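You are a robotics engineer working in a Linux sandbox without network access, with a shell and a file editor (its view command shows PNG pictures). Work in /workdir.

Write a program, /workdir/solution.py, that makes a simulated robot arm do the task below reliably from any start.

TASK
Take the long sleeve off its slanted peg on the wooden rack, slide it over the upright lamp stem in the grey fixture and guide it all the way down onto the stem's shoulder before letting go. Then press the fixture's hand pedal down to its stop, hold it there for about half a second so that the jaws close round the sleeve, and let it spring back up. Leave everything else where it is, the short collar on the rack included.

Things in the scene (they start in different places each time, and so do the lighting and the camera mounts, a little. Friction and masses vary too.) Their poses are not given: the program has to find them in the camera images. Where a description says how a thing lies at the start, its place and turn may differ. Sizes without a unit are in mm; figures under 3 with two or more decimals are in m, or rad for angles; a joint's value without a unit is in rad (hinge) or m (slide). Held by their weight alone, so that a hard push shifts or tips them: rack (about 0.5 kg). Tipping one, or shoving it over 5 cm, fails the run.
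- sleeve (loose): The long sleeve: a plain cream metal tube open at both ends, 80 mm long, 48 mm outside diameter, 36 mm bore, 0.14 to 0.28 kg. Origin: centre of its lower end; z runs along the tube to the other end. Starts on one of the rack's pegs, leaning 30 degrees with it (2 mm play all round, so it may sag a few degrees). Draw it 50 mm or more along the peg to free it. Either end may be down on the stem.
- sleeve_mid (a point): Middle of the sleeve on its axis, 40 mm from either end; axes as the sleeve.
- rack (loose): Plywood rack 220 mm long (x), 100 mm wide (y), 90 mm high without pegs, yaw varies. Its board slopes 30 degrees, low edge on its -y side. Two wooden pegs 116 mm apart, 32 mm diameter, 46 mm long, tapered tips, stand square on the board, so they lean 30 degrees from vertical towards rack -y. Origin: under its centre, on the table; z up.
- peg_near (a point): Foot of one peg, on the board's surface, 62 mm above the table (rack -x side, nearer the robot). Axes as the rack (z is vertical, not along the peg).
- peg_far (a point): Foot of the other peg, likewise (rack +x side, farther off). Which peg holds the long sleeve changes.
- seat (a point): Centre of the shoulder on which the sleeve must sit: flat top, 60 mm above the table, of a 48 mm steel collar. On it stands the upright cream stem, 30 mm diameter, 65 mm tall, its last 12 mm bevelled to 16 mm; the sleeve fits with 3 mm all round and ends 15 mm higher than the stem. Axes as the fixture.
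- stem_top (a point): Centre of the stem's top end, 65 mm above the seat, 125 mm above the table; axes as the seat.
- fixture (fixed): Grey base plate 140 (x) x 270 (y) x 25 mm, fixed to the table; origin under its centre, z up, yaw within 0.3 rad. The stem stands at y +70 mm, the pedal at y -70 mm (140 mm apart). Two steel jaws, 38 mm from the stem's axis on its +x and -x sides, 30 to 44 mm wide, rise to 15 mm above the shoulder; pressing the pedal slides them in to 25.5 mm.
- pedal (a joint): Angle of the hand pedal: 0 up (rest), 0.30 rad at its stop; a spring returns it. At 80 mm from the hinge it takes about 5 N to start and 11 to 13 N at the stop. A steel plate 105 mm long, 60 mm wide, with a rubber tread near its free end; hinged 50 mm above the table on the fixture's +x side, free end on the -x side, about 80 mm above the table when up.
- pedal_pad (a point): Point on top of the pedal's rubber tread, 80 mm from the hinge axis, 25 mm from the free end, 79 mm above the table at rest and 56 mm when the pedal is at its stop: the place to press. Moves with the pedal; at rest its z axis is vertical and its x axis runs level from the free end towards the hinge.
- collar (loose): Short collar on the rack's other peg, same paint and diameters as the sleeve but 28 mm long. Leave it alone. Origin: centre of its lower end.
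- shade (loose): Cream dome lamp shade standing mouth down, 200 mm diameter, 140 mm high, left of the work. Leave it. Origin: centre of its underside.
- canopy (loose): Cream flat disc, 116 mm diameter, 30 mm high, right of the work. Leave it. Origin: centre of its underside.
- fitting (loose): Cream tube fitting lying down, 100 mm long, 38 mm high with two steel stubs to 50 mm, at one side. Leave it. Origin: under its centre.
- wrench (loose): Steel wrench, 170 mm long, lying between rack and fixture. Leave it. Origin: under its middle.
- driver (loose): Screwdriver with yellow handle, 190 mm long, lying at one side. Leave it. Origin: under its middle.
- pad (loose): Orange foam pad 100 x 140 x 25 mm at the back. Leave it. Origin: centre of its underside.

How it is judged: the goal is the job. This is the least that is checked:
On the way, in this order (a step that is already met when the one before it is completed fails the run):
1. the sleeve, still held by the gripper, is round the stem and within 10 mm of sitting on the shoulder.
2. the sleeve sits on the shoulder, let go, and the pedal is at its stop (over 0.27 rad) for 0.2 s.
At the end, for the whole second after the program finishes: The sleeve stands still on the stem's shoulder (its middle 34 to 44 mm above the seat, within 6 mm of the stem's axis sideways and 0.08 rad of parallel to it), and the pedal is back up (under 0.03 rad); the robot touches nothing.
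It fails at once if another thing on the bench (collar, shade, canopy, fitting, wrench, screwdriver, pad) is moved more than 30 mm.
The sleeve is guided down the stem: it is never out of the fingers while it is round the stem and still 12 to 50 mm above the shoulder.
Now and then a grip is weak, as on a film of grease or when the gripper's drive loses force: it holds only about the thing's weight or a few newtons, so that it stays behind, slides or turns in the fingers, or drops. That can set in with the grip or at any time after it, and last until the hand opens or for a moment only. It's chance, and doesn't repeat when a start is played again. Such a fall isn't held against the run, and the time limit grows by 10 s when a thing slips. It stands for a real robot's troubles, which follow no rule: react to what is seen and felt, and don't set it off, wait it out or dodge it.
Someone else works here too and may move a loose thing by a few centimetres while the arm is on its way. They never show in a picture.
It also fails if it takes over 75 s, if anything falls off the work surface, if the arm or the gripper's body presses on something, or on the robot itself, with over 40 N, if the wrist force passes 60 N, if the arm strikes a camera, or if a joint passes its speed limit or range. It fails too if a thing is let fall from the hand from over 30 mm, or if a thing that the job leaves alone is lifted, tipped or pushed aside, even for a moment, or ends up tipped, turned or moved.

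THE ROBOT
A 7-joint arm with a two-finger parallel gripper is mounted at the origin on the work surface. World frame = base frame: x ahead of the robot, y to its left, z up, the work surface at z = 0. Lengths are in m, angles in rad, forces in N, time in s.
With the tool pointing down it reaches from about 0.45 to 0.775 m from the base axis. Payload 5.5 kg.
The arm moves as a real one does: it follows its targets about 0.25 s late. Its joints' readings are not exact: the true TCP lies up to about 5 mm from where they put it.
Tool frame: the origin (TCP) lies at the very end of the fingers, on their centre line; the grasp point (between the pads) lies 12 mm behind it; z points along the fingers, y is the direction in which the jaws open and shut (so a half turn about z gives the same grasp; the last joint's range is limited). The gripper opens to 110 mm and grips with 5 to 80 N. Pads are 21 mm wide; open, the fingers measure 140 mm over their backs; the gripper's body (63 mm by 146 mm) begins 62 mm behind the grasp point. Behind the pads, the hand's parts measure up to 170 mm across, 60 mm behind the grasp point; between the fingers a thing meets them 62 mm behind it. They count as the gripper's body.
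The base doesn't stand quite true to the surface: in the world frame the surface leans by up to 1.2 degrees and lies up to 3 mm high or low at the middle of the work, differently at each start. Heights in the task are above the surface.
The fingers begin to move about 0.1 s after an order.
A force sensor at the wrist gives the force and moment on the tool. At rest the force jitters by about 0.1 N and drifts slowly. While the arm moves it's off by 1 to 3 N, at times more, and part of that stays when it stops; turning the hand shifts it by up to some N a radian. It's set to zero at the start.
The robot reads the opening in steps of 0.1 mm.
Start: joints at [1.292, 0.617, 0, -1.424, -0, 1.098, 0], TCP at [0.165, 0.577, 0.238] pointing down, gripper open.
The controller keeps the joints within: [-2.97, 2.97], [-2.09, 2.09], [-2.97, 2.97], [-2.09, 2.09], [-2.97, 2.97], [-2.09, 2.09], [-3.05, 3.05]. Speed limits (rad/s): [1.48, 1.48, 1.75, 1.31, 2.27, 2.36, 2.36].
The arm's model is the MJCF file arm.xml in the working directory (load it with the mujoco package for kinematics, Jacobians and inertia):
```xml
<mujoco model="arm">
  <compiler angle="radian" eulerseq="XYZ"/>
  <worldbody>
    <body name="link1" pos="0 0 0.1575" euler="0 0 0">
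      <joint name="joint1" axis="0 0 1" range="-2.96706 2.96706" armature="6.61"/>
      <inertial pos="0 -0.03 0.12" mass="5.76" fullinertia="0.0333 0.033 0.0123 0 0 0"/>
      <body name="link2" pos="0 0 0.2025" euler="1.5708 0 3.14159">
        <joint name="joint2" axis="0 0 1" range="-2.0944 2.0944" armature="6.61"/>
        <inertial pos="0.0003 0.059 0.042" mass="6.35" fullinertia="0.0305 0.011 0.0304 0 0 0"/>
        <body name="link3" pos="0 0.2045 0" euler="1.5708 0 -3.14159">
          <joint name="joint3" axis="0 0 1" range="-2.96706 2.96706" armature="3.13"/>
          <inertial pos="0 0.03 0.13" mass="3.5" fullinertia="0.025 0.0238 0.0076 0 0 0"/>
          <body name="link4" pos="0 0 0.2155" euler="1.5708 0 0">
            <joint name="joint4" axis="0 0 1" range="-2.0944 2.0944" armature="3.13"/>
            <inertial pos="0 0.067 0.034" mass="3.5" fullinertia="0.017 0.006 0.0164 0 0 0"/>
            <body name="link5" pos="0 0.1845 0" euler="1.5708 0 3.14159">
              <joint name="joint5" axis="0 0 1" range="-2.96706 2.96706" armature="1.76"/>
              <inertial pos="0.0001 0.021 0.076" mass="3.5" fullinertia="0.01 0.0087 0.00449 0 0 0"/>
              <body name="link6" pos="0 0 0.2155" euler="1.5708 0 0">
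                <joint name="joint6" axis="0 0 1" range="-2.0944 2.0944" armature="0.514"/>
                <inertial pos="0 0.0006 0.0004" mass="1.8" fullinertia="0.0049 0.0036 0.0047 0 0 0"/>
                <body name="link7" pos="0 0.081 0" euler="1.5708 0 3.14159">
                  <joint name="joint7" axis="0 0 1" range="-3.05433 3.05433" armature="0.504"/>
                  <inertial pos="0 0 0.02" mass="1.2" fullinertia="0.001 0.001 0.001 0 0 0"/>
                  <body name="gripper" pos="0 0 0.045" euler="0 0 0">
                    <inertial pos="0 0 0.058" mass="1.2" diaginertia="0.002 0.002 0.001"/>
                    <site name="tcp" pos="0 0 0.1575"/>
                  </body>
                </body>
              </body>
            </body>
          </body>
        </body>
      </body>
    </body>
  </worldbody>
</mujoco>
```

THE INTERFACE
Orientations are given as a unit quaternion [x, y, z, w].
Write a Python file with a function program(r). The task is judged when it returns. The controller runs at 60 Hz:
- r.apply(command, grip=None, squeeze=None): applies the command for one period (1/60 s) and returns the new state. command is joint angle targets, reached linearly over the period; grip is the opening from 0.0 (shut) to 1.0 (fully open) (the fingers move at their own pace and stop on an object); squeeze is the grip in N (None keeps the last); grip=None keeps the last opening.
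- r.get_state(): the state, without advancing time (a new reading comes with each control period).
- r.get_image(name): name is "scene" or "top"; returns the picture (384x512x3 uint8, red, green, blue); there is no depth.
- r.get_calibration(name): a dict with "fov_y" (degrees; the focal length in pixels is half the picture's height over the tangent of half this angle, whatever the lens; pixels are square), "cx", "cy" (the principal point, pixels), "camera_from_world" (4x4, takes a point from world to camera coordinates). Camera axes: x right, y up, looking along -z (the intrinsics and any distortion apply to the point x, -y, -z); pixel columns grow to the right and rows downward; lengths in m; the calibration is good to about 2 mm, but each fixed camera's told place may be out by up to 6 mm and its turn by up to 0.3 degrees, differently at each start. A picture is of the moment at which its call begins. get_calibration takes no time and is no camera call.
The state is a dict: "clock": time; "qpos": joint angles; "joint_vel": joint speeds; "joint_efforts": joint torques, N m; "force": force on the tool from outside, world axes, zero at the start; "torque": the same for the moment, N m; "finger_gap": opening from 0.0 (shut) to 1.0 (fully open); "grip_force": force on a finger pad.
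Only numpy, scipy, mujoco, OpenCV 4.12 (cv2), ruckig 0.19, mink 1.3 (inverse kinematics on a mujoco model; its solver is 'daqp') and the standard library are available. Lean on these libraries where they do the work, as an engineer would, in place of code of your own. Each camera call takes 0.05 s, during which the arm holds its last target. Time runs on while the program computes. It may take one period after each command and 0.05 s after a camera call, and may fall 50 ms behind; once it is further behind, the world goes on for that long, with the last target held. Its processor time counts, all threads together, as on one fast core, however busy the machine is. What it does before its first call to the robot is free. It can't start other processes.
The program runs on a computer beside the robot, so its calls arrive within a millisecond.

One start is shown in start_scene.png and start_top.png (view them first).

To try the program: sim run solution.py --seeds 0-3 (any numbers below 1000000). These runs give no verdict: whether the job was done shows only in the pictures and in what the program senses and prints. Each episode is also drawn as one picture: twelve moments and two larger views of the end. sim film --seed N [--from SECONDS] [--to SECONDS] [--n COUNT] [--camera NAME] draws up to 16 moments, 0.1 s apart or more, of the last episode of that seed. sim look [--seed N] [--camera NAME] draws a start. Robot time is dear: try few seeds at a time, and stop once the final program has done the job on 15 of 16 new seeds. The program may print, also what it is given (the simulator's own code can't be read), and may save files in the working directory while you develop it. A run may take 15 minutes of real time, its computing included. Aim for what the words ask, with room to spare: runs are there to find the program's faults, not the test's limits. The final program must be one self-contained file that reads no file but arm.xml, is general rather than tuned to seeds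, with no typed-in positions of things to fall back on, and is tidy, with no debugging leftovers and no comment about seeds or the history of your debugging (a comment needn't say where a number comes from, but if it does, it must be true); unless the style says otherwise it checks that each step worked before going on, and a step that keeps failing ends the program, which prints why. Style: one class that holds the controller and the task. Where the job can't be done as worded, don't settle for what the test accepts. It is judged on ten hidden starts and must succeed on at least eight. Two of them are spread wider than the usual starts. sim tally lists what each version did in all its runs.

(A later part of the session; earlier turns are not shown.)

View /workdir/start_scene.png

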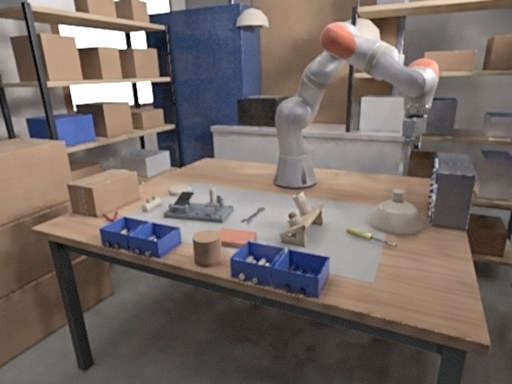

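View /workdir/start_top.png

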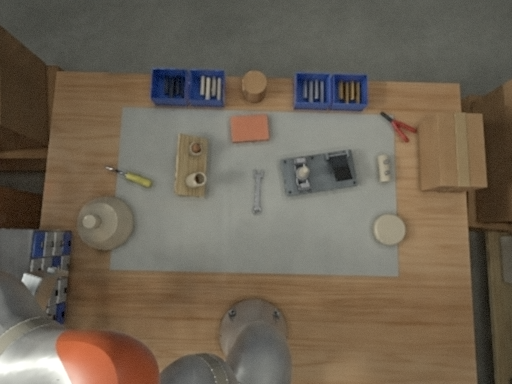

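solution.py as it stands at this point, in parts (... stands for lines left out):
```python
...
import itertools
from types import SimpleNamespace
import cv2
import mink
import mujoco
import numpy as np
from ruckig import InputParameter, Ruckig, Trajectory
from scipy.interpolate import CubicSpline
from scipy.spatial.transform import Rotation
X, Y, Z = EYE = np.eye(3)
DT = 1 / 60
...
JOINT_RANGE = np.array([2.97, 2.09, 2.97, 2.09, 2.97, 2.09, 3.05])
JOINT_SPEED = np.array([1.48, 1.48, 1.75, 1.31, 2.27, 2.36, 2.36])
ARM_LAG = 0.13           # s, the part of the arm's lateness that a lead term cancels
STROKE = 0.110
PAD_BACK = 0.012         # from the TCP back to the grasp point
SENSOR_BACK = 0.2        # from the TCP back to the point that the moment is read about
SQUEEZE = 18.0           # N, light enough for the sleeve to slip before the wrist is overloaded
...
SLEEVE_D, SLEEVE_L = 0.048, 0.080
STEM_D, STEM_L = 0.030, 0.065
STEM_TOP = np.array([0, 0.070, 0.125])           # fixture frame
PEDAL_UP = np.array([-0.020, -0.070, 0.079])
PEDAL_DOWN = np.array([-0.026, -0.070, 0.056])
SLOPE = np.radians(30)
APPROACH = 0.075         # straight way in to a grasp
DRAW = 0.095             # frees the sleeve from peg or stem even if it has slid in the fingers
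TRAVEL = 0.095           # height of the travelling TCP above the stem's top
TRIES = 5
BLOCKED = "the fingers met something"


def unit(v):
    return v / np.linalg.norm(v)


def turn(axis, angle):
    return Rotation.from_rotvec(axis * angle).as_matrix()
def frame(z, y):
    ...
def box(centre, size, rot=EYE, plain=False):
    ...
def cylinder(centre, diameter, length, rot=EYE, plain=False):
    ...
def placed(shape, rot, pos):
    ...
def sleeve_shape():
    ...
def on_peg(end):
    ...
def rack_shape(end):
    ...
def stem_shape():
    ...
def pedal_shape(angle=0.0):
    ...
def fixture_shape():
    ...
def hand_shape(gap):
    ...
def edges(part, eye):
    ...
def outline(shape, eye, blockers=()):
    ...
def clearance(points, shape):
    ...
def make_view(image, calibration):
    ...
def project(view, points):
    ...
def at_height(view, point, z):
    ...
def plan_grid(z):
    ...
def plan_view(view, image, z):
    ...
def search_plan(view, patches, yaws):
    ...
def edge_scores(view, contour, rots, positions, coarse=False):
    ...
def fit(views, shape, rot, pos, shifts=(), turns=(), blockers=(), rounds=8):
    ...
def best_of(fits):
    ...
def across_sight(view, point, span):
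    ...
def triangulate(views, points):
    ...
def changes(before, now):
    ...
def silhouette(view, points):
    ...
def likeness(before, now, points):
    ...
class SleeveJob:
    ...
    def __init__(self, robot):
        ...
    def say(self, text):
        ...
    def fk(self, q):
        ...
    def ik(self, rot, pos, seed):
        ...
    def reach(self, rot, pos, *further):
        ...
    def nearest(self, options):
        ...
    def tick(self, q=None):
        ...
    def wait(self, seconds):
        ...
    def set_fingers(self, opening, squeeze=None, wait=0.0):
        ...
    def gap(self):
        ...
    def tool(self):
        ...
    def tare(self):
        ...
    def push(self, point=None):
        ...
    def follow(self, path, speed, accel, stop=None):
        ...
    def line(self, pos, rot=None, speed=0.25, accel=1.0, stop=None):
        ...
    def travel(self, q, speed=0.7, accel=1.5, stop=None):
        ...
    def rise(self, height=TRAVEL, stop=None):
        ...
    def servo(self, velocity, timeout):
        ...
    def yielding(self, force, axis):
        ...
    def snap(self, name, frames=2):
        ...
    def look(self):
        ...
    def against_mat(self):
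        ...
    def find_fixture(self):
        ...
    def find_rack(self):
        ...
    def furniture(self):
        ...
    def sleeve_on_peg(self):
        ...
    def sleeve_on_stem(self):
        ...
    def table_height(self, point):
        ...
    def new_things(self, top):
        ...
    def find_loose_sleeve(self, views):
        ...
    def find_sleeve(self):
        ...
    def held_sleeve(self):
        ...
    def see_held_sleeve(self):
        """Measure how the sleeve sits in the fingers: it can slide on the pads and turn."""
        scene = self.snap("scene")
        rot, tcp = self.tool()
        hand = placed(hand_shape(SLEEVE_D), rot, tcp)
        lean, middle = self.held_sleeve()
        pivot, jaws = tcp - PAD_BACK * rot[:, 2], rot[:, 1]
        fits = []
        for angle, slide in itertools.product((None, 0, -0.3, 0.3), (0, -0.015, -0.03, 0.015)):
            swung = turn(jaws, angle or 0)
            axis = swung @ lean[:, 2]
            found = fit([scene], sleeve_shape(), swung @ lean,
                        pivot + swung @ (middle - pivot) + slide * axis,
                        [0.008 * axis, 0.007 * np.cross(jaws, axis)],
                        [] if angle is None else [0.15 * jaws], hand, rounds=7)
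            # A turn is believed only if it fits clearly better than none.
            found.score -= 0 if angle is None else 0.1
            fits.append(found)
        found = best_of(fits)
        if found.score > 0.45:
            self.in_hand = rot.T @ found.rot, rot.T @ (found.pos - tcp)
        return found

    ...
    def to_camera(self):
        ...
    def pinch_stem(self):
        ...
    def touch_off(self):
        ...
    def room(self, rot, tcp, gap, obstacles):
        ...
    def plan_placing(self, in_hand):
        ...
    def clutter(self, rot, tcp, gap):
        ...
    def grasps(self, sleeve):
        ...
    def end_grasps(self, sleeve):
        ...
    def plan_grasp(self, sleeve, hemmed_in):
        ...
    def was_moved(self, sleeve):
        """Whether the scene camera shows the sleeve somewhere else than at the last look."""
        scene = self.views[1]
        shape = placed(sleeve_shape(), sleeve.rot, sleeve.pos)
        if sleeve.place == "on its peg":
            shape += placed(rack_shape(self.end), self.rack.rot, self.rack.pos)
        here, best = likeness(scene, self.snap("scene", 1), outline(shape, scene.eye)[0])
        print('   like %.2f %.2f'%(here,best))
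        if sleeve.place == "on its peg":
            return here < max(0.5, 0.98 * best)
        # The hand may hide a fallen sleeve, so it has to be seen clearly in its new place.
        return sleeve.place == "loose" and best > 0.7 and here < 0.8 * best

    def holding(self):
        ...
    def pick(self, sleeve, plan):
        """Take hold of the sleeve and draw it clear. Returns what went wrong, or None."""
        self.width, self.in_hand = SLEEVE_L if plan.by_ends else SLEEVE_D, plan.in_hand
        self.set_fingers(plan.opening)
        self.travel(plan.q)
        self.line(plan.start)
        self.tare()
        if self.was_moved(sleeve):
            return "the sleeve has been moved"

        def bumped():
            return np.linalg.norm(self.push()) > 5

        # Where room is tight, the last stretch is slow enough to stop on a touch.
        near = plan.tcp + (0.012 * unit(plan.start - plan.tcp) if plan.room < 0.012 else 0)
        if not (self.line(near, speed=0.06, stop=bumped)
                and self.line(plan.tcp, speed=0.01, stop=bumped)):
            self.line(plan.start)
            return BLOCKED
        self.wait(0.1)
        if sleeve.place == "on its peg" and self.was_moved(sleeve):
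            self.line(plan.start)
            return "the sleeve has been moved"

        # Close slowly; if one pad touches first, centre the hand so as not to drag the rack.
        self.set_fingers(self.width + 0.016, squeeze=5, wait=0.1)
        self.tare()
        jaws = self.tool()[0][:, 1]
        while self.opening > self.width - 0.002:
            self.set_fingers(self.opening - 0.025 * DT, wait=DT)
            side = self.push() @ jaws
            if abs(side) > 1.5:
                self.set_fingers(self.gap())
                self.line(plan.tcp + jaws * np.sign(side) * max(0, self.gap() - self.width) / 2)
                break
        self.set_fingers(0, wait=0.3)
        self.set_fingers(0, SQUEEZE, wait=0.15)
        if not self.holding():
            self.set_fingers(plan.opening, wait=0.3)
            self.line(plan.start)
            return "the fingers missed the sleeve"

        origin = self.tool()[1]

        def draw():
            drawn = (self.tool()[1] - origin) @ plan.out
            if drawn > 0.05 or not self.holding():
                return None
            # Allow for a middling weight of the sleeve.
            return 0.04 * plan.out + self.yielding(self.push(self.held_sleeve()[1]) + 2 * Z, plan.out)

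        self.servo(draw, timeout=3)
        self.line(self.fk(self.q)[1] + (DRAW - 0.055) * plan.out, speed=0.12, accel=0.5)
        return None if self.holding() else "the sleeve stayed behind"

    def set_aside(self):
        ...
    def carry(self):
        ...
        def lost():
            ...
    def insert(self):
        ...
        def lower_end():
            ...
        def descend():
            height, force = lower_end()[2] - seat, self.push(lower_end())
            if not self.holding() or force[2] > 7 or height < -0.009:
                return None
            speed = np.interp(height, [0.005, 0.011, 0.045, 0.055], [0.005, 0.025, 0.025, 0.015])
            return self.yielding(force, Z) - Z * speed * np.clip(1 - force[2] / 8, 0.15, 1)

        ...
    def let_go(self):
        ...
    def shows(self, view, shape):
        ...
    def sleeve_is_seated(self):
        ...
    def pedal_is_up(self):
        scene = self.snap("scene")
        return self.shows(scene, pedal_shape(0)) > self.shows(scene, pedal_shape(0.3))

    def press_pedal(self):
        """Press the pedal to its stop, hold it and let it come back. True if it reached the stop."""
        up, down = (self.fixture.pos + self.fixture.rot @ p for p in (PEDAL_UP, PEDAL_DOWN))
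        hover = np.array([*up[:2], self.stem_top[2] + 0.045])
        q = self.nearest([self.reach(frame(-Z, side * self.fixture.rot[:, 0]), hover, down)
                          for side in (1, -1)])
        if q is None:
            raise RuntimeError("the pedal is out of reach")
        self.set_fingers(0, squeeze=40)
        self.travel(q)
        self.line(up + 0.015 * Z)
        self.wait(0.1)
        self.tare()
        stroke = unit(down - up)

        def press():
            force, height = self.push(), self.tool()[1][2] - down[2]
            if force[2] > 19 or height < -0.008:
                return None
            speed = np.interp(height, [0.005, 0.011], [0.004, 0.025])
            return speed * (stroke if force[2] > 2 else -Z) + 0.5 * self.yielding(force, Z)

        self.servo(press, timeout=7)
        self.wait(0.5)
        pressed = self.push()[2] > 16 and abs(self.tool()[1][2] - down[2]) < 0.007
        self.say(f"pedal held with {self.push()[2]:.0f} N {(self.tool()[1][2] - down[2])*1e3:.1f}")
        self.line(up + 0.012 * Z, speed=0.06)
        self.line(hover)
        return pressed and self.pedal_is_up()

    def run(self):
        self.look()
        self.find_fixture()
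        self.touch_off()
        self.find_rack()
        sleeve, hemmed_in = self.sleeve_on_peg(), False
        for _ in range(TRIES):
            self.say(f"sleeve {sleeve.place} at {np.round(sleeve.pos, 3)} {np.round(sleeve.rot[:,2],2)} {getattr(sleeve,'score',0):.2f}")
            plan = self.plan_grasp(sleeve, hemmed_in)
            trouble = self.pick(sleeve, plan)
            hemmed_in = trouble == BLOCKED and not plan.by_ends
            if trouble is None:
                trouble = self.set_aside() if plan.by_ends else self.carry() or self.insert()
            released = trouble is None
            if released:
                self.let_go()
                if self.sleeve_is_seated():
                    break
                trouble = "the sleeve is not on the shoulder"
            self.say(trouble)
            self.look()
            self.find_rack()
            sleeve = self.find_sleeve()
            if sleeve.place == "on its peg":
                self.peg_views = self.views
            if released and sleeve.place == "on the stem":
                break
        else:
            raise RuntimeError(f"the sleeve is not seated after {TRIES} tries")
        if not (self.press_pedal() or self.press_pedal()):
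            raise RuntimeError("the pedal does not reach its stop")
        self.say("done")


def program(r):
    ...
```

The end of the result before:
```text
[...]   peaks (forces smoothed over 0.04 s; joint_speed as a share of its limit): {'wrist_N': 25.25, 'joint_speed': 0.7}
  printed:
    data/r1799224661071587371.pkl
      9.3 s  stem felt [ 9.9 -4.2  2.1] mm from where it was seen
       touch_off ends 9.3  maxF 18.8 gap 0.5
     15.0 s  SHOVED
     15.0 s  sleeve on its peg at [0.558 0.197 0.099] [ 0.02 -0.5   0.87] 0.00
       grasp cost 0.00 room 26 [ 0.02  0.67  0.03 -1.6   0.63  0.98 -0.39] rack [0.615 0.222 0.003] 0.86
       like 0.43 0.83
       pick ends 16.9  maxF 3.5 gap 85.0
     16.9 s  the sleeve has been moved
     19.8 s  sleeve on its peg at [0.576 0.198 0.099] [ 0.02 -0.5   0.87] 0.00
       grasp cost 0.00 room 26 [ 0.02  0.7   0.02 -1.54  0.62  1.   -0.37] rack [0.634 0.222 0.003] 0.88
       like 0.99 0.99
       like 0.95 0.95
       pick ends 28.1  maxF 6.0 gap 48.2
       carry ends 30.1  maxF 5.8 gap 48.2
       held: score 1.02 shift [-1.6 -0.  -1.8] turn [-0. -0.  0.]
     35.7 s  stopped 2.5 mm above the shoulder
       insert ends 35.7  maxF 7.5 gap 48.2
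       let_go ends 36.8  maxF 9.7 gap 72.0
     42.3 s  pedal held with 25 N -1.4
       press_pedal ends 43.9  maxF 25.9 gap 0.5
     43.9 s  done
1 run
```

```bash
cd /workdir; python - <<'E'
exec(open('ed.py').read())
rep('''        scene = self.snap("scene")
        rot, tcp = self.tool()
        hand =''','''        scene = changes(self.peg_views[1], self.snap("scene"))
        rot, tcp = self.tool()
        hand =''')
rep("found.score > 0.45","found.score > 0.4")
rep("        print('   like %.2f %.2f'%(here,best))\n","")
rep('''        self.travel(plan.q)
        self.line(plan.start)
        self.tare()
        if self.was_moved(sleeve):
            return "the sleeve has been moved"
''','''        self.travel(plan.q)
        if self.was_moved(sleeve):
            return MOVED
        self.line(plan.start)
        self.tare()
        if self.was_moved(sleeve):
            return MOVED
''')
rep('return "the sleeve has been moved"','return MOVED')
rep('BLOCKED = "the fingers met something"\n','BLOCKED = "the fingers met something"\nMOVED = "the sleeve has been moved"\n')
rep('''            if not self.holding() or force[2] > 7 or height < -0.009:
''','''            # A weak grip slides at a few newtons, so less counts once the shoulder is due.
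            if not self.holding() or force[2] > (7 if height > 0 else 3.5) or height < -0.009:
''')
rep('''f"sleeve {sleeve.place} at {np.round(sleeve.pos, 3)} {np.round(sleeve.rot[:,2],2)} {getattr(sleeve,'score',0):.2f}"''','''f"sleeve {sleeve.place} at {np.round(sleeve.pos, 3)}"''')
rep('''f"pedal held with {self.push()[2]:.0f} N {(self.tool()[1][2] - down[2])*1e3:.1f}"''','''f"pedal held with {self.push()[2]:.0f} N"''')
save()
E
sed -n '/^class SleeveJob/,$p' solution.py; awk 'length>100' solution.py
```

```text
class SleeveJob:
    """The arm's controller and the task. A step that cannot go on raises RuntimeError."""

    def __init__(self, robot):
        self.robot = robot
        self.model = mujoco.MjModel.from_xml_path("arm.xml")
        self.data = mujoco.MjData(self.model)
        self.config = mink.Configuration(self.model)
        self.tool_task = mink.FrameTask("tcp", "site", position_cost=1.0, orientation_cost=0.3)
        self.damping = mink.DampingTask(self.model, cost=[0.01, 0.01, 0.05, 0.01, 0.01, 0.01, 0.01])
        self.limits = [mink.ConfigurationLimit(self.model, min_distance_from_limits=0.04)]
        self.calibration = {name: robot.get_calibration(name) for name in ("top", "scene")}
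        self.camera_shift = {name: np.zeros(3) for name in self.calibration}
        self.state = robot.get_state()
        self.q = self.park = np.array(self.state["qpos"])
        self.opening, self.squeeze = STROKE, SQUEEZE
        self.zero = np.zeros(6)
        self.views = None                        # (top, scene), taken with the arm parked
        self.peg_views = None                    # the last such pair with the sleeve on its peg
        self.mat = None                          # the mat's brightness and warmth
        self.fixture = self.rack = self.end = self.stem_top = None
        self.width = SLEEVE_D                    # the finger gap while the sleeve is held
        self.in_hand = None                      # the sleeve's (rot, middle) in the tool frame

    def say(self, text):
        print(f"{self.state['clock']:5.1f} s  {text}")

    # ---- Kinematics ----

    def fk(self, q):
        self.data.qpos[:] = q
        mujoco.mj_kinematics(self.model, self.data)
        return self.data.site_xmat[0].reshape(3, 3).copy(), self.data.site_xpos[0].copy()

    def ik(self, rot, pos, seed):
        """Joint angles near seed for a tool pose, or None if it is out of reach."""
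        self.config.update(seed)
        self.tool_task.set_target(
            mink.SE3.from_rotation_and_translation(mink.SO3.from_matrix(rot), pos))
        for _ in range(30):
            step = mink.solve_ik(self.config, [self.tool_task, self.damping], 1.0, "daqp",
                                 limits=self.limits)
            self.config.integrate_inplace(step, 0.5 / max(0.5, abs(step).max()))
            if np.linalg.norm(self.tool_task.compute_error(self.config)) < 2e-5:
                return self.config.q.copy()
        return None

    def reach(self, rot, pos, *further):
        """Elbow-up joint angles for a pose from which the TCP can go on to further places."""
        q = np.array([np.arctan2(pos[1], pos[0]), 0.7, 0, -1.4, 0, 1.05, 0])
        jaws = self.fk(q)[0].T @ rot[:, 1]
        q[6] = np.arctan2(-jaws[0], jaws[1])
        path = []
        for point in (pos, *further):
            wrist = np.linalg.norm(point - 0.2835 * rot[:, 2] - 0.36 * Z)
            q = self.ik(rot, point, q.clip(-2.9, 2.9)) if 0.42 < wrist < 0.805 else None
            if q is None or np.any(abs(q) > JOINT_RANGE - 0.08) or q[5] < 0.25:
                return None
            path.append(q)
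        return path[0]

    def nearest(self, options):
        """The quickest to get to of some joint angles, leaving out those that are None."""
        return min((q for q in options if q is not None), default=None,
                   key=lambda q: np.linalg.norm((q - self.q) / JOINT_SPEED))

    # ---- Control ----

    def tick(self, q=None):
        q = self.q if q is None else q
        target = np.clip(q + ARM_LAG * (q - self.q) / DT, -JOINT_RANGE, JOINT_RANGE)
        self.q = q
        self.state = self.robot.apply(target, grip=self.opening / STROKE, squeeze=self.squeeze)

    def wait(self, seconds):
        for _ in range(round(seconds / DT)):
            self.tick()

    def set_fingers(self, opening, squeeze=None, wait=0.0):
        self.opening, self.squeeze = opening, squeeze or self.squeeze
        self.wait(wait)

    def gap(self):
        return self.state["finger_gap"] * STROKE

    def tool(self):
        return self.fk(self.state["qpos"])

    def tare(self):
        readings = []
        for _ in range(8):
            self.tick()
            readings.append([*self.state["force"], *self.state["torque"]])
        self.zero = np.mean(readings, axis=0)

    def push(self, point=None):
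        """Force on the tool since the last tare, taken to act at point (the TCP by default).
        Its sideways part comes from the moment, which is the steadier reading."""
        rot, tcp = self.tool()
        lever = (tcp if point is None else point) - (tcp - SENSOR_BACK * rot[:, 2])
        force, moment = self.state["force"] - self.zero[:3], self.state["torque"] - self.zero[3:]
        return (np.cross(moment, lever) + lever * (force @ lever)) / (lever @ lever)

    def follow(self, path, speed, accel, stop=None):
        """Run along joint waypoints within a TCP speed and acceleration. If stop() comes true,
        brake along the path and return False."""
        spline = CubicSpline(np.linspace(0, 1, len(path)), path)
        slope = abs(spline(np.linspace(0, 1, 40), 1)).max(axis=0) + 1e-6
        length = np.linalg.norm(np.diff([self.fk(q)[1] for q in path], axis=0), axis=1).sum() + 1e-6
        goal, profile = InputParameter(1), Trajectory(1)
        goal.target_position = [1.0]
        goal.max_velocity = [min(speed / length, np.min(0.7 * JOINT_SPEED / slope))]
        goal.max_acceleration = [min(accel / length, np.min(1.8 * JOINT_SPEED / slope))]
        goal.max_jerk = [8 * goal.max_acceleration[0]]
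        Ruckig(1).calculate(goal, profile)
        t, rate, stopped = 0.0, 1.0, False
        while t < profile.duration and rate > 0:
            stopped = stopped or bool(stop and stop())
            if stopped:
                rate -= DT * 3.0 / speed
            t = min(t + max(rate, 0) * DT, profile.duration)
            self.tick(spline(profile.at_time(t)[0][0]))
        self.tick()
        return not stopped

    def line(self, pos, rot=None, speed=0.25, accel=1.0, stop=None):
        """Straight move of the TCP."""
        rot0, pos0 = self.fk(self.q)
        swing = np.zeros(3) if rot is None else Rotation.from_matrix(rot @ rot0.T).as_rotvec()
        path = [self.q]
        for s in np.linspace(0, 1, 7)[1:]:
            path.append(self.ik(turn(swing, s) @ rot0, pos0 + s * (pos - pos0), path[-1]))
            if path[-1] is None:
                raise RuntimeError("a straight move leaves the arm's reach")
        return self.follow(path, speed, accel, stop)

    def travel(self, q, speed=0.7, accel=1.5, stop=None):
        """Joint move, raised wherever it would sag below the line between its ends."""
        z0, z1 = self.fk(self.q)[1][2], self.fk(q)[1][2]
        path = list(np.linspace(self.q, q, 9))
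        for i in range(1, 8):
            rot, pos = self.fk(path[i])
            raised = self.ik(rot, pos + Z * max(0, z0 + (z1 - z0) * i / 8 - pos[2]), path[i])
            path[i] = path[i] if raised is None else raised
        return self.follow(path, speed, accel, stop)

    def rise(self, height=TRAVEL, stop=None):
        """Straight up to a height above the stem's top, or as near to it as the arm reaches."""
        rot, pos = self.fk(self.q)
        for lift in np.arange(self.stem_top[2] + height - pos[2], 0.003, -0.01):
            if self.ik(rot, pos + lift * Z, self.q) is not None:
                return self.line(pos + lift * Z, stop=stop)
        return True

    def servo(self, velocity, timeout):
        """Move the TCP at velocity() until that returns None. False if the time runs out."""
        rot, pos = self.fk(self.q)
        smooth = np.zeros(3)
        for _ in range(round(timeout / DT)):
            wanted = velocity()
            if wanted is None:
                self.tick()
                return True
            change = wanted - smooth
            smooth = smooth + change * min(1, 0.01 / (np.linalg.norm(change) + 1e-9))
            pos = pos + smooth * DT
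            q = self.ik(rot, pos, self.q)
            if q is None:
                raise RuntimeError("a felt move leaves the arm's reach")
            self.tick(q)
        self.tick()
        return False

    def yielding(self, force, axis):
        """Velocity that gives way to the part of a force that is square to axis."""
        side = force - axis * (force @ axis)
        size = np.linalg.norm(side) + 1e-9
        return side / size * np.clip(0.0007 * (size - 0.3), 0, 0.008)

    # ---- Seeing ----

    def snap(self, name, frames=2):
        self.tick()
        view = make_view(np.mean([self.robot.get_image(name) for _ in range(frames)], axis=0),
                         self.calibration[name])
        view.eye = view.eye + self.camera_shift[name]
        return view

    def look(self):
        """Take both pictures with the arm parked out of the way."""
        if abs(self.q - self.park).max() > 1e-3:
            self.set_fingers(max(self.opening, 0.064), wait=0.2)
            self.rise()
            self.set_fingers(STROKE)
            self.travel(self.park)
            self.wait(0.1)
        self.views = self.snap("top"), self.snap("scene")
        self.peg_views = self.peg_views or self.views
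        top, grid = self.views[0], plan_grid(0)
        middle = (abs(grid[..., 0] - 0.6) < 0.2) & (abs(grid[..., 1]) < 0.4)
        self.mat = [np.median(plan_view(top, a, 0)[middle]) for a in (top.light, top.warmth)]

    def against_mat(self):
        """How much darker and how much warmer (0 to 1) than the mat each top pixel is."""
        top = self.views[0]
        return self.mat[0] - top.light, np.clip((top.warmth - self.mat[1]) / 0.25, 0, 1)

    def find_fixture(self):
        top = self.views[0]
        dark, warm = self.against_mat()
        rot, pos = search_plan(top, [
            (np.clip(dark / 0.4, 0, 1) * (1 - warm), (0, 0, 0.025), (0.14, 0.27)),
            (np.clip(dark - 0.3, 0, 1), (0, -0.07, 0.068), (0.1, 0.06)),
            (warm, (0, 0.07, 0.09), (0.03, 0.03))], np.arange(-0.56, 0.6, 0.08))
        self.fixture = fit([top], fixture_shape(), rot, pos, 0.015 * EYE[:2], [0.12 * Z], rounds=9)
        if self.fixture.score < 0.5:
            raise RuntimeError("cannot find the fixture")
        self.stem_top = self.fixture.pos + self.fixture.rot @ STEM_TOP

    def find_rack(self):
        """Fit the rack, and the first time tell which peg holds the sleeve."""
        top, scene = self.views
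        rot, pos = search_plan(top, [(self.against_mat()[1], (0, 0, 0.062), (0.22, 0.1))],
                               np.arange(-1.5, 1.55, 0.1))
        fits = []
        for end in (-1, 1) if self.end is None else (self.end,):
            shape = rack_shape(end) + placed(sleeve_shape(), *on_peg(end))
            above = fit([top], shape, rot, pos + self.fixture.pos * Z, 0.015 * EYE[:2], [0.12 * Z],
                        rounds=9)
            aside = fit([scene], shape, above.rot, above.pos, across_sight(scene, above.pos, 0.01))
            middle = above.rot @ on_peg(end)[1]
            fused = triangulate(self.views, [above.pos + middle, aside.pos + middle]) - middle
            agree = np.linalg.norm(fused - above.pos) < 0.018
            fits.append(SimpleNamespace(rot=above.rot, pos=fused if agree else above.pos, end=end,
                                        score=(above.score + aside.score) / 2))
        self.rack = best_of(fits)
        self.end = self.rack.end
        if self.rack.score < 0.4:
            raise RuntimeError("cannot find the rack")

    def furniture(self):
        return (placed(fixture_shape(), self.fixture.rot, self.fixture.pos)
                + placed(rack_shape(self.end), self.rack.rot, self.rack.pos))

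    def sleeve_on_peg(self):
        rot, middle = on_peg(self.end)
        return SimpleNamespace(rot=self.rack.rot @ rot, pos=self.rack.pos + self.rack.rot @ middle,
                               place="on its peg")

    def sleeve_on_stem(self):
        return SimpleNamespace(rot=EYE, pos=self.stem_top + (SLEEVE_L / 2 - STEM_L) * Z,
                               place="on the stem")

    def table_height(self, point):
        """Height of the table, from its heights under the fixture and under the rack."""
        span = self.rack.pos - self.fixture.pos
        share = (point - self.fixture.pos)[:2] @ span[:2] / (span[:2] @ span[:2])
        return self.fixture.pos[2] + np.clip(share, 0, 1) * span[2]

    def new_things(self, top):
        """The likeliest places of something cream among the top picture's changes."""
        dark, warm = self.against_mat()
        fresh = top.change * np.clip(2 * warm, 0, 1) * (dark < 0.5)
        plan = cv2.GaussianBlur(plan_view(top, fresh, 0.03), (0, 0), 4)
        places = []
        while len(places) < 4 and plan.max() > 0.25:
            i, j = np.unravel_index(plan.argmax(), plan.shape)
            places.append(plan_grid(0.03)[i, j])
            cv2.circle(plan, (int(j), int(i)), 12, 0, -1)
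        return places

    def find_loose_sleeve(self, views):
        """The best pose for a fallen sleeve among the changes in the pictures, or None."""
        top, shape, furniture = views[0], sleeve_shape(), self.furniture()
        lying = [turn(Z, yaw) @ turn(X, np.pi / 2) for yaw in np.arange(6) * np.pi / 6]
        leaning = [turn(Z, yaw) @ turn(X, 1.1) for yaw in np.arange(8) * np.pi / 4]
        # Each way of resting: orientation, height of the middle, and whether that is exact.
        rests = ([(EYE, z, True) for z in (0.04, 0.065)]
                 + [(rot, z, True) for rot in lying for z in (0.024, 0.049)]
                 + [(rot, 0.045, False) for rot in leaning] + [(rot, 0.09, False) for rot in lying])
        fits = []
        for place, (rot, z, flat) in itertools.product(self.new_things(top), rests):
            pos = at_height(top, place, z + self.table_height(place))
            shifts = np.diag([0.016, 0.016, 0.003 if flat else 0.01])
            turns = [0.25 * Z] if flat else 0.25 * rot.T[:2]
            fits.append(fit(views, shape, rot, pos, shifts, turns, furniture, rounds=3))
            fits[-1].more = 0.4 * shifts, 0.4 * np.array(turns), flat
        possible = []
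        for guess in sorted(fits, key=lambda guess: -guess.score)[:12]:
            shifts, turns, flat = guess.more
            found = fit(views, shape, guess.rot, guess.pos, shifts, turns, furniture, rounds=6)
            found.place = "loose"
            axis = found.pos + np.outer([-0.02, 0, 0.02], found.rot[:, 2])
            skin = edges(placed(shape, found.rot, found.pos)[0], top.eye)[0]
            aloft = skin[:, 2].min() - self.table_height(found.pos)
            changed = top.change[silhouette(top, skin) > 0].mean()
            found.score = found.score * min(1, changed / 0.7) - (0 if flat else 0.2)
            if (clearance(axis, furniture) > 0.014 and aloft > -0.008
                    and (aloft < 0.008 or clearance(skin, furniture) < 0.01)):
                possible.append(found)
< truncated lines 301-426 >
...est(options)
            if q is not None:
                return q
        return None

    def clutter(self, rot, tcp, gap):
        """Share of the fingertips' ground on which something coloured lies."""
        top = self.peg_views[0]
        tips = np.array(list(itertools.product((-0.01, 0, 0.01), (-1, 1), (0, -0.015))))
        tips = np.vstack([tips * [1, gap / 2 + out, 1] for out in (0.003, 0.012)]) @ rot.T + tcp
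        u, v = np.int32(np.round(project(top, tips))).T
        coloured = abs(top.warmth.take(v * top.warmth.shape[1] + u, mode="clip") - self.mat[1]) > 0.2
        return np.mean(coloured & (tips[:, 2] < self.table_height(tcp) + 0.03))

    def grasps(self, sleeve):
        """Ways to take the sleeve that leave room for the hand. The jaws close across it; the
        hand may lean from its axis, and the end nearer the hand will be the upper one."""
        loose, axis = sleeve.place == "loose", sleeve.rot[:, 2]
        # On the peg, jaws that close up and down the slope straighten a sagging sleeve.
        best_jaws = frame(axis, Z + 1e-3 * X)[:, 0] if loose else sleeve.rot[:, 1]
        obstacles = self.furniture()
        found = []
        for up, twist, lean in itertools.product(
                (axis, -axis) if loose else (axis,), np.arange(6) * np.pi / 6,
                (0, 0.26, -0.26, 0.52, -0.52, 0.8, -0.8, 1.05, -1.05, 1.25, -1.25)):
            jaws = turn(axis, twist) @ best_jaws
            rot = turn(jaws, lean) @ frame(-up, jaws)
            if rot[2, 2] > -0.55:
                continue
            # Held a little above its middle, the sleeve hangs straight even in a weak grip.
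            tcp = sleeve.pos + 0.008 * np.cos(lean) * up + PAD_BACK * rot[:, 2]
            for opening in (0.085, 0.066):
                room = min(self.room(rot, tcp - back * rot[:, 2], opening, obstacles)
                           for back in np.linspace(0, APPROACH, 3))
                cost = (abs(lean) + 0.5 * np.sin(twist) * (abs(axis[2]) < 0.97)
                        + 150 * max(0, 0.008 - room) + 15 * (0.085 - opening)
                        + 10 * self.clutter(rot, tcp, opening))
                if room > 0.002:
                    found.append(SimpleNamespace(cost=cost, room=room, rot=rot, tcp=tcp, up=up,
                                                 by_ends=False, opening=opening,
                                                 out=Z if loose else axis))
        return found

    def end_grasps(self, sleeve):
        """Ways to pinch a lying sleeve by the tops of its two ends."""
        axis, found = sleeve.rot[:, 2], []
        for lean in (0, 0.35, -0.35, 0.7, -0.7) if abs(axis[2]) < 0.5 else ():
            rot = turn(axis, lean) @ frame(unit(axis * axis[2] - Z), axis)
            tcp = sleeve.pos - 0.008 * rot[:, 2]
            room = self.room(rot, tcp, 0.1, self.furniture())
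            if room > 0.002:
                found.append(SimpleNamespace(cost=2.2 + abs(lean), room=room, rot=rot, tcp=tcp, up=axis,
                                             by_ends=True, opening=0.1, out=Z))
        return found

    def plan_grasp(self, sleeve, hemmed_in):
        """The best grasp that the arm can reach, both here and at the stem. For a sleeve that is
        hemmed in, that is a pinch by the ends with which it can be moved into the open."""
        for plan in sorted(self.grasps(sleeve) + self.end_grasps(sleeve),
                           key=lambda plan: (hemmed_in and not plan.by_ends, plan.cost)):
            plan.start = plan.tcp - APPROACH * plan.rot[:, 2]
            hover = np.array([*plan.start[:2], max(plan.start[2], self.stem_top[2] + 0.06)])
            plan.q = self.nearest([self.reach(plan.rot @ turn(Z, a), hover, plan.start, plan.tcp,
                                              plan.tcp + DRAW * plan.out) for a in (0, np.pi)])
            if plan.q is None:
                continue
            rot = self.fk(plan.q)[0]
            plan.in_hand = (rot.T @ frame(plan.up, rot[:, 0 if plan.by_ends else 1]),
                            rot.T @ (sleeve.pos - plan.tcp))
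            if plan.by_ends or self.plan_placing(plan.in_hand) is not None:
                return plan
        raise RuntimeError(f"no grasp reaches the sleeve ({sleeve.place})")

    def was_moved(self, sleeve):
        """Whether the scene camera shows the sleeve somewhere else than at the last look."""
        scene = self.views[1]
        shape = placed(sleeve_shape(), sleeve.rot, sleeve.pos)
        if sleeve.place == "on its peg":
            shape += placed(rack_shape(self.end), self.rack.rot, self.rack.pos)
        here, best = likeness(scene, self.snap("scene", 1), outline(shape, scene.eye)[0])
        if sleeve.place == "on its peg":
            return here < max(0.5, 0.98 * best)
        # The hand may hide a fallen sleeve, so it has to be seen clearly in its new place.
        return sleeve.place == "loose" and best > 0.7 and here < 0.8 * best

    def holding(self):
        return abs(self.gap() - self.width) < 0.005

    def pick(self, sleeve, plan):
        """Take hold of the sleeve and draw it clear. Returns what went wrong, or None."""
        self.width, self.in_hand = SLEEVE_L if plan.by_ends else SLEEVE_D, plan.in_hand
        self.set_fingers(plan.opening)
        self.travel(plan.q)
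        if self.was_moved(sleeve):
            return MOVED
        self.line(plan.start)
        self.tare()
        if self.was_moved(sleeve):
            return MOVED

        def bumped():
            return np.linalg.norm(self.push()) > 5

        # Where room is tight, the last stretch is slow enough to stop on a touch.
        near = plan.tcp + (0.012 * unit(plan.start - plan.tcp) if plan.room < 0.012 else 0)
        if not (self.line(near, speed=0.06, stop=bumped)
                and self.line(plan.tcp, speed=0.01, stop=bumped)):
            self.line(plan.start)
            return BLOCKED
        self.wait(0.1)
        if sleeve.place == "on its peg" and self.was_moved(sleeve):
            self.line(plan.start)
            return MOVED

        # Close slowly; if one pad touches first, centre the hand so as not to drag the rack.
        self.set_fingers(self.width + 0.016, squeeze=5, wait=0.1)
        self.tare()
        jaws = self.tool()[0][:, 1]
        while self.opening > self.width - 0.002:
            self.set_fingers(self.opening - 0.025 * DT, wait=DT)
            side = self.push() @ jaws
            if abs(side) > 1.5:
                self.set_fingers(self.gap())
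                self.line(plan.tcp + jaws * np.sign(side) * max(0, self.gap() - self.width) / 2)
                break
        self.set_fingers(0, wait=0.3)
        self.set_fingers(0, SQUEEZE, wait=0.15)
        if not self.holding():
            self.set_fingers(plan.opening, wait=0.3)
            self.line(plan.start)
            return "the fingers missed the sleeve"

        origin = self.tool()[1]

        def draw():
            drawn = (self.tool()[1] - origin) @ plan.out
            if drawn > 0.05 or not self.holding():
                return None
            # Allow for a middling weight of the sleeve.
            return 0.04 * plan.out + self.yielding(self.push(self.held_sleeve()[1]) + 2 * Z, plan.out)

        self.servo(draw, timeout=3)
        self.line(self.fk(self.q)[1] + (DRAW - 0.055) * plan.out, speed=0.12, accel=0.5)
        return None if self.holding() else "the sleeve stayed behind"

    def set_aside(self):
        """Lay the sleeve, held by its ends, on the nearest clear stretch of the mat."""
        dark, warm = self.against_mat()
        bare = plan_view(self.views[0], (abs(dark) < 0.25) & (warm < 0.4), 0.01) > 0.9
        room = cv2.distanceTransform(np.uint8(bare), cv2.DIST_L2, 3) * 0.005
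        grid, middle = plan_grid(0), self.held_sleeve()[1]
        reachable = abs(np.hypot(grid[..., 0], grid[..., 1]) - 0.56) < 0.09
        merit = np.minimum(room, 0.1) - 0.1 * np.linalg.norm((grid - middle)[..., :2], axis=2)
        spot = grid[reachable][merit[reachable].argmax()]
        self.rise(0.06)
        rot, tcp = self.fk(self.q)
        down = spot + (self.table_height(spot) + SLEEVE_D / 2) * Z - rot @ self.in_hand[1]
        self.line(np.array([*down[:2], tcp[2]]))
        self.line(down + 0.012 * Z)
        self.wait(0.1)
        self.tare()
        self.servo(lambda: None if self.push()[2] > 2 else -0.01 * Z, timeout=2)
        self.set_fingers(0.1, wait=0.3)
        return "the sleeve has been laid in the open"

    def carry(self):
        """Bring the sleeve upright over the stem. Returns what went wrong, or None."""
        def lost():
            return not self.holding()

        q = self.plan_placing(self.in_hand)
        if not (self.rise(stop=lost) and self.travel(q, speed=0.4, accel=0.7, stop=lost)):
            return "the sleeve fell"
        return None

    def insert(self):
        """Guide the sleeve down onto the shoulder. Returns what went wrong, or None."""
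        seat = self.stem_top[2] - STEM_L

        def lower_end():
            rot, middle = self.held_sleeve()
            return middle - SLEEVE_L / 2 * rot[:, 2]

        def descend():
            height, force = lower_end()[2] - seat, self.push(lower_end())
            # A weak grip slides at a few newtons, so less counts once the shoulder is due.
            if not self.holding() or force[2] > (7 if height > 0 else 3.5) or height < -0.009:
                return None
            speed = np.interp(height, [0.005, 0.011, 0.045, 0.055], [0.005, 0.025, 0.025, 0.015])
            return self.yielding(force, Z) - Z * speed * np.clip(1 - force[2] / 8, 0.15, 1)

        for _ in range(3):
            self.wait(0.15)
            if not self.holding():
                return "the sleeve fell"
            self.see_held_sleeve()
            rot = self.fk(self.q)[0]
            axis = rot @ self.in_hand[0][:, 2]
            rot = Rotation.align_vectors([Z], [axis])[0].as_matrix() @ rot
            self.line(self.stem_top + (0.008 + SLEEVE_L / 2) * Z - rot @ self.in_hand[1], rot,
                      speed=0.1, accel=0.5)
            self.wait(0.1)
            self.tare()
            self.servo(descend, timeout=9)
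            if not self.holding():
                return "the sleeve slipped out over the stem"
            height = lower_end()[2] - seat
            self.say(f"stopped {height * 1e3:.1f} mm above the shoulder")
            # This far down, only the shoulder can stop the sleeve without pushing it sideways.
            free = np.linalg.norm(self.push(lower_end())[:2]) < 2
            if height < (0.02 if free else 0.008):
                return None
            self.rise()
        raise RuntimeError("the sleeve will not go down the stem")

    def let_go(self):
        self.set_fingers(0.072, wait=0.35)
        self.rise(0.045)

    def shows(self, view, shape):
        """How well a picture shows a shape on the fixture."""
        rot, pos = self.fixture.rot, self.fixture.pos
        return fit([view], shape, rot, pos, across_sight(view, pos, 0.002), rounds=4).score

    def sleeve_is_seated(self):
        seated = placed(sleeve_shape(), EYE, STEM_TOP + (SLEEVE_L / 2 - STEM_L) * Z)
        return self.shows(changes(self.peg_views[1], self.snap("scene")), seated) > 0.25

    def pedal_is_up(self):
        scene = self.snap("scene")
        return self.shows(scene, pedal_shape(0)) > self.shows(scene, pedal_shape(0.3))

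    def press_pedal(self):
        """Press the pedal to its stop, hold it and let it come back. True if it reached the stop."""
        up, down = (self.fixture.pos + self.fixture.rot @ p for p in (PEDAL_UP, PEDAL_DOWN))
        hover = np.array([*up[:2], self.stem_top[2] + 0.045])
        q = self.nearest([self.reach(frame(-Z, side * self.fixture.rot[:, 0]), hover, down)
                          for side in (1, -1)])
        if q is None:
            raise RuntimeError("the pedal is out of reach")
        self.set_fingers(0, squeeze=40)
        self.travel(q)
        self.line(up + 0.015 * Z)
        self.wait(0.1)
        self.tare()
        stroke = unit(down - up)

        def press():
            force, height = self.push(), self.tool()[1][2] - down[2]
            if force[2] > 19 or height < -0.008:
                return None
            speed = np.interp(height, [0.005, 0.011], [0.004, 0.025])
            return speed * (stroke if force[2] > 2 else -Z) + 0.5 * self.yielding(force, Z)

        self.servo(press, timeout=7)
        self.wait(0.5)
        pressed = self.push()[2] > 16 and abs(self.tool()[1][2] - down[2]) < 0.007
        self.say(f"pedal held with {self.push()[2]:.0f} N")
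        self.line(up + 0.012 * Z, speed=0.06)
        self.line(hover)
        return pressed and self.pedal_is_up()

    def run(self):
        self.look()
        self.find_fixture()
        self.touch_off()
        self.find_rack()
        sleeve, hemmed_in = self.sleeve_on_peg(), False
        for _ in range(TRIES):
            self.say(f"sleeve {sleeve.place} at {np.round(sleeve.pos, 3)}")
            plan = self.plan_grasp(sleeve, hemmed_in)
            trouble = self.pick(sleeve, plan)
            hemmed_in = trouble == BLOCKED and not plan.by_ends
            if trouble is None:
                trouble = self.set_aside() if plan.by_ends else self.carry() or self.insert()
            released = trouble is None
            if released:
                self.let_go()
                if self.sleeve_is_seated():
                    break
                trouble = "the sleeve is not on the shoulder"
            self.say(trouble)
            self.look()
            self.find_rack()
            sleeve = self.find_sleeve()
            if sleeve.place == "on its peg":
                self.peg_views = self.views
            if released and sleeve.place == "on the stem":
                break
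        else:
            raise RuntimeError(f"the sleeve is not seated after {TRIES} tries")
        if not (self.press_pedal() or self.press_pedal()):
            raise RuntimeError("the pedal does not reach its stop")
        self.say("done")


def program(r):
    cv2.setNumThreads(1)
    job = SleeveJob(r)
    try:
        job.run()
    except RuntimeError as error:
        job.say(f"giving up: {error}")
    moves = np.array([[*s, 0, 0, 0] for s in shifts] + [[0, 0, 0, *t] for t in turns]).reshape(-1, 6)
        aside = fit([scene], fixture_shape(), aside.rot, aside.pos, across_sight(scene, seen, 0.002),
        steps = np.array(list(itertools.product((-1, 0, 1), (-1, -0.5, 0, 0.5, 1), (-1, 0, 0.5, 1))))
        coloured = abs(top.warmth.take(v * top.warmth.shape[1] + u, mode="clip") - self.mat[1]) > 0.2
                found.append(SimpleNamespace(cost=2.2 + abs(lean), room=room, rot=rot, tcp=tcp, up=axis,
            return 0.04 * plan.out + self.yielding(self.push(self.held_sleeve()[1]) + 2 * Z, plan.out)
        """Press the pedal to its stop, hold it and let it come back. True if it reached the stop."""
```

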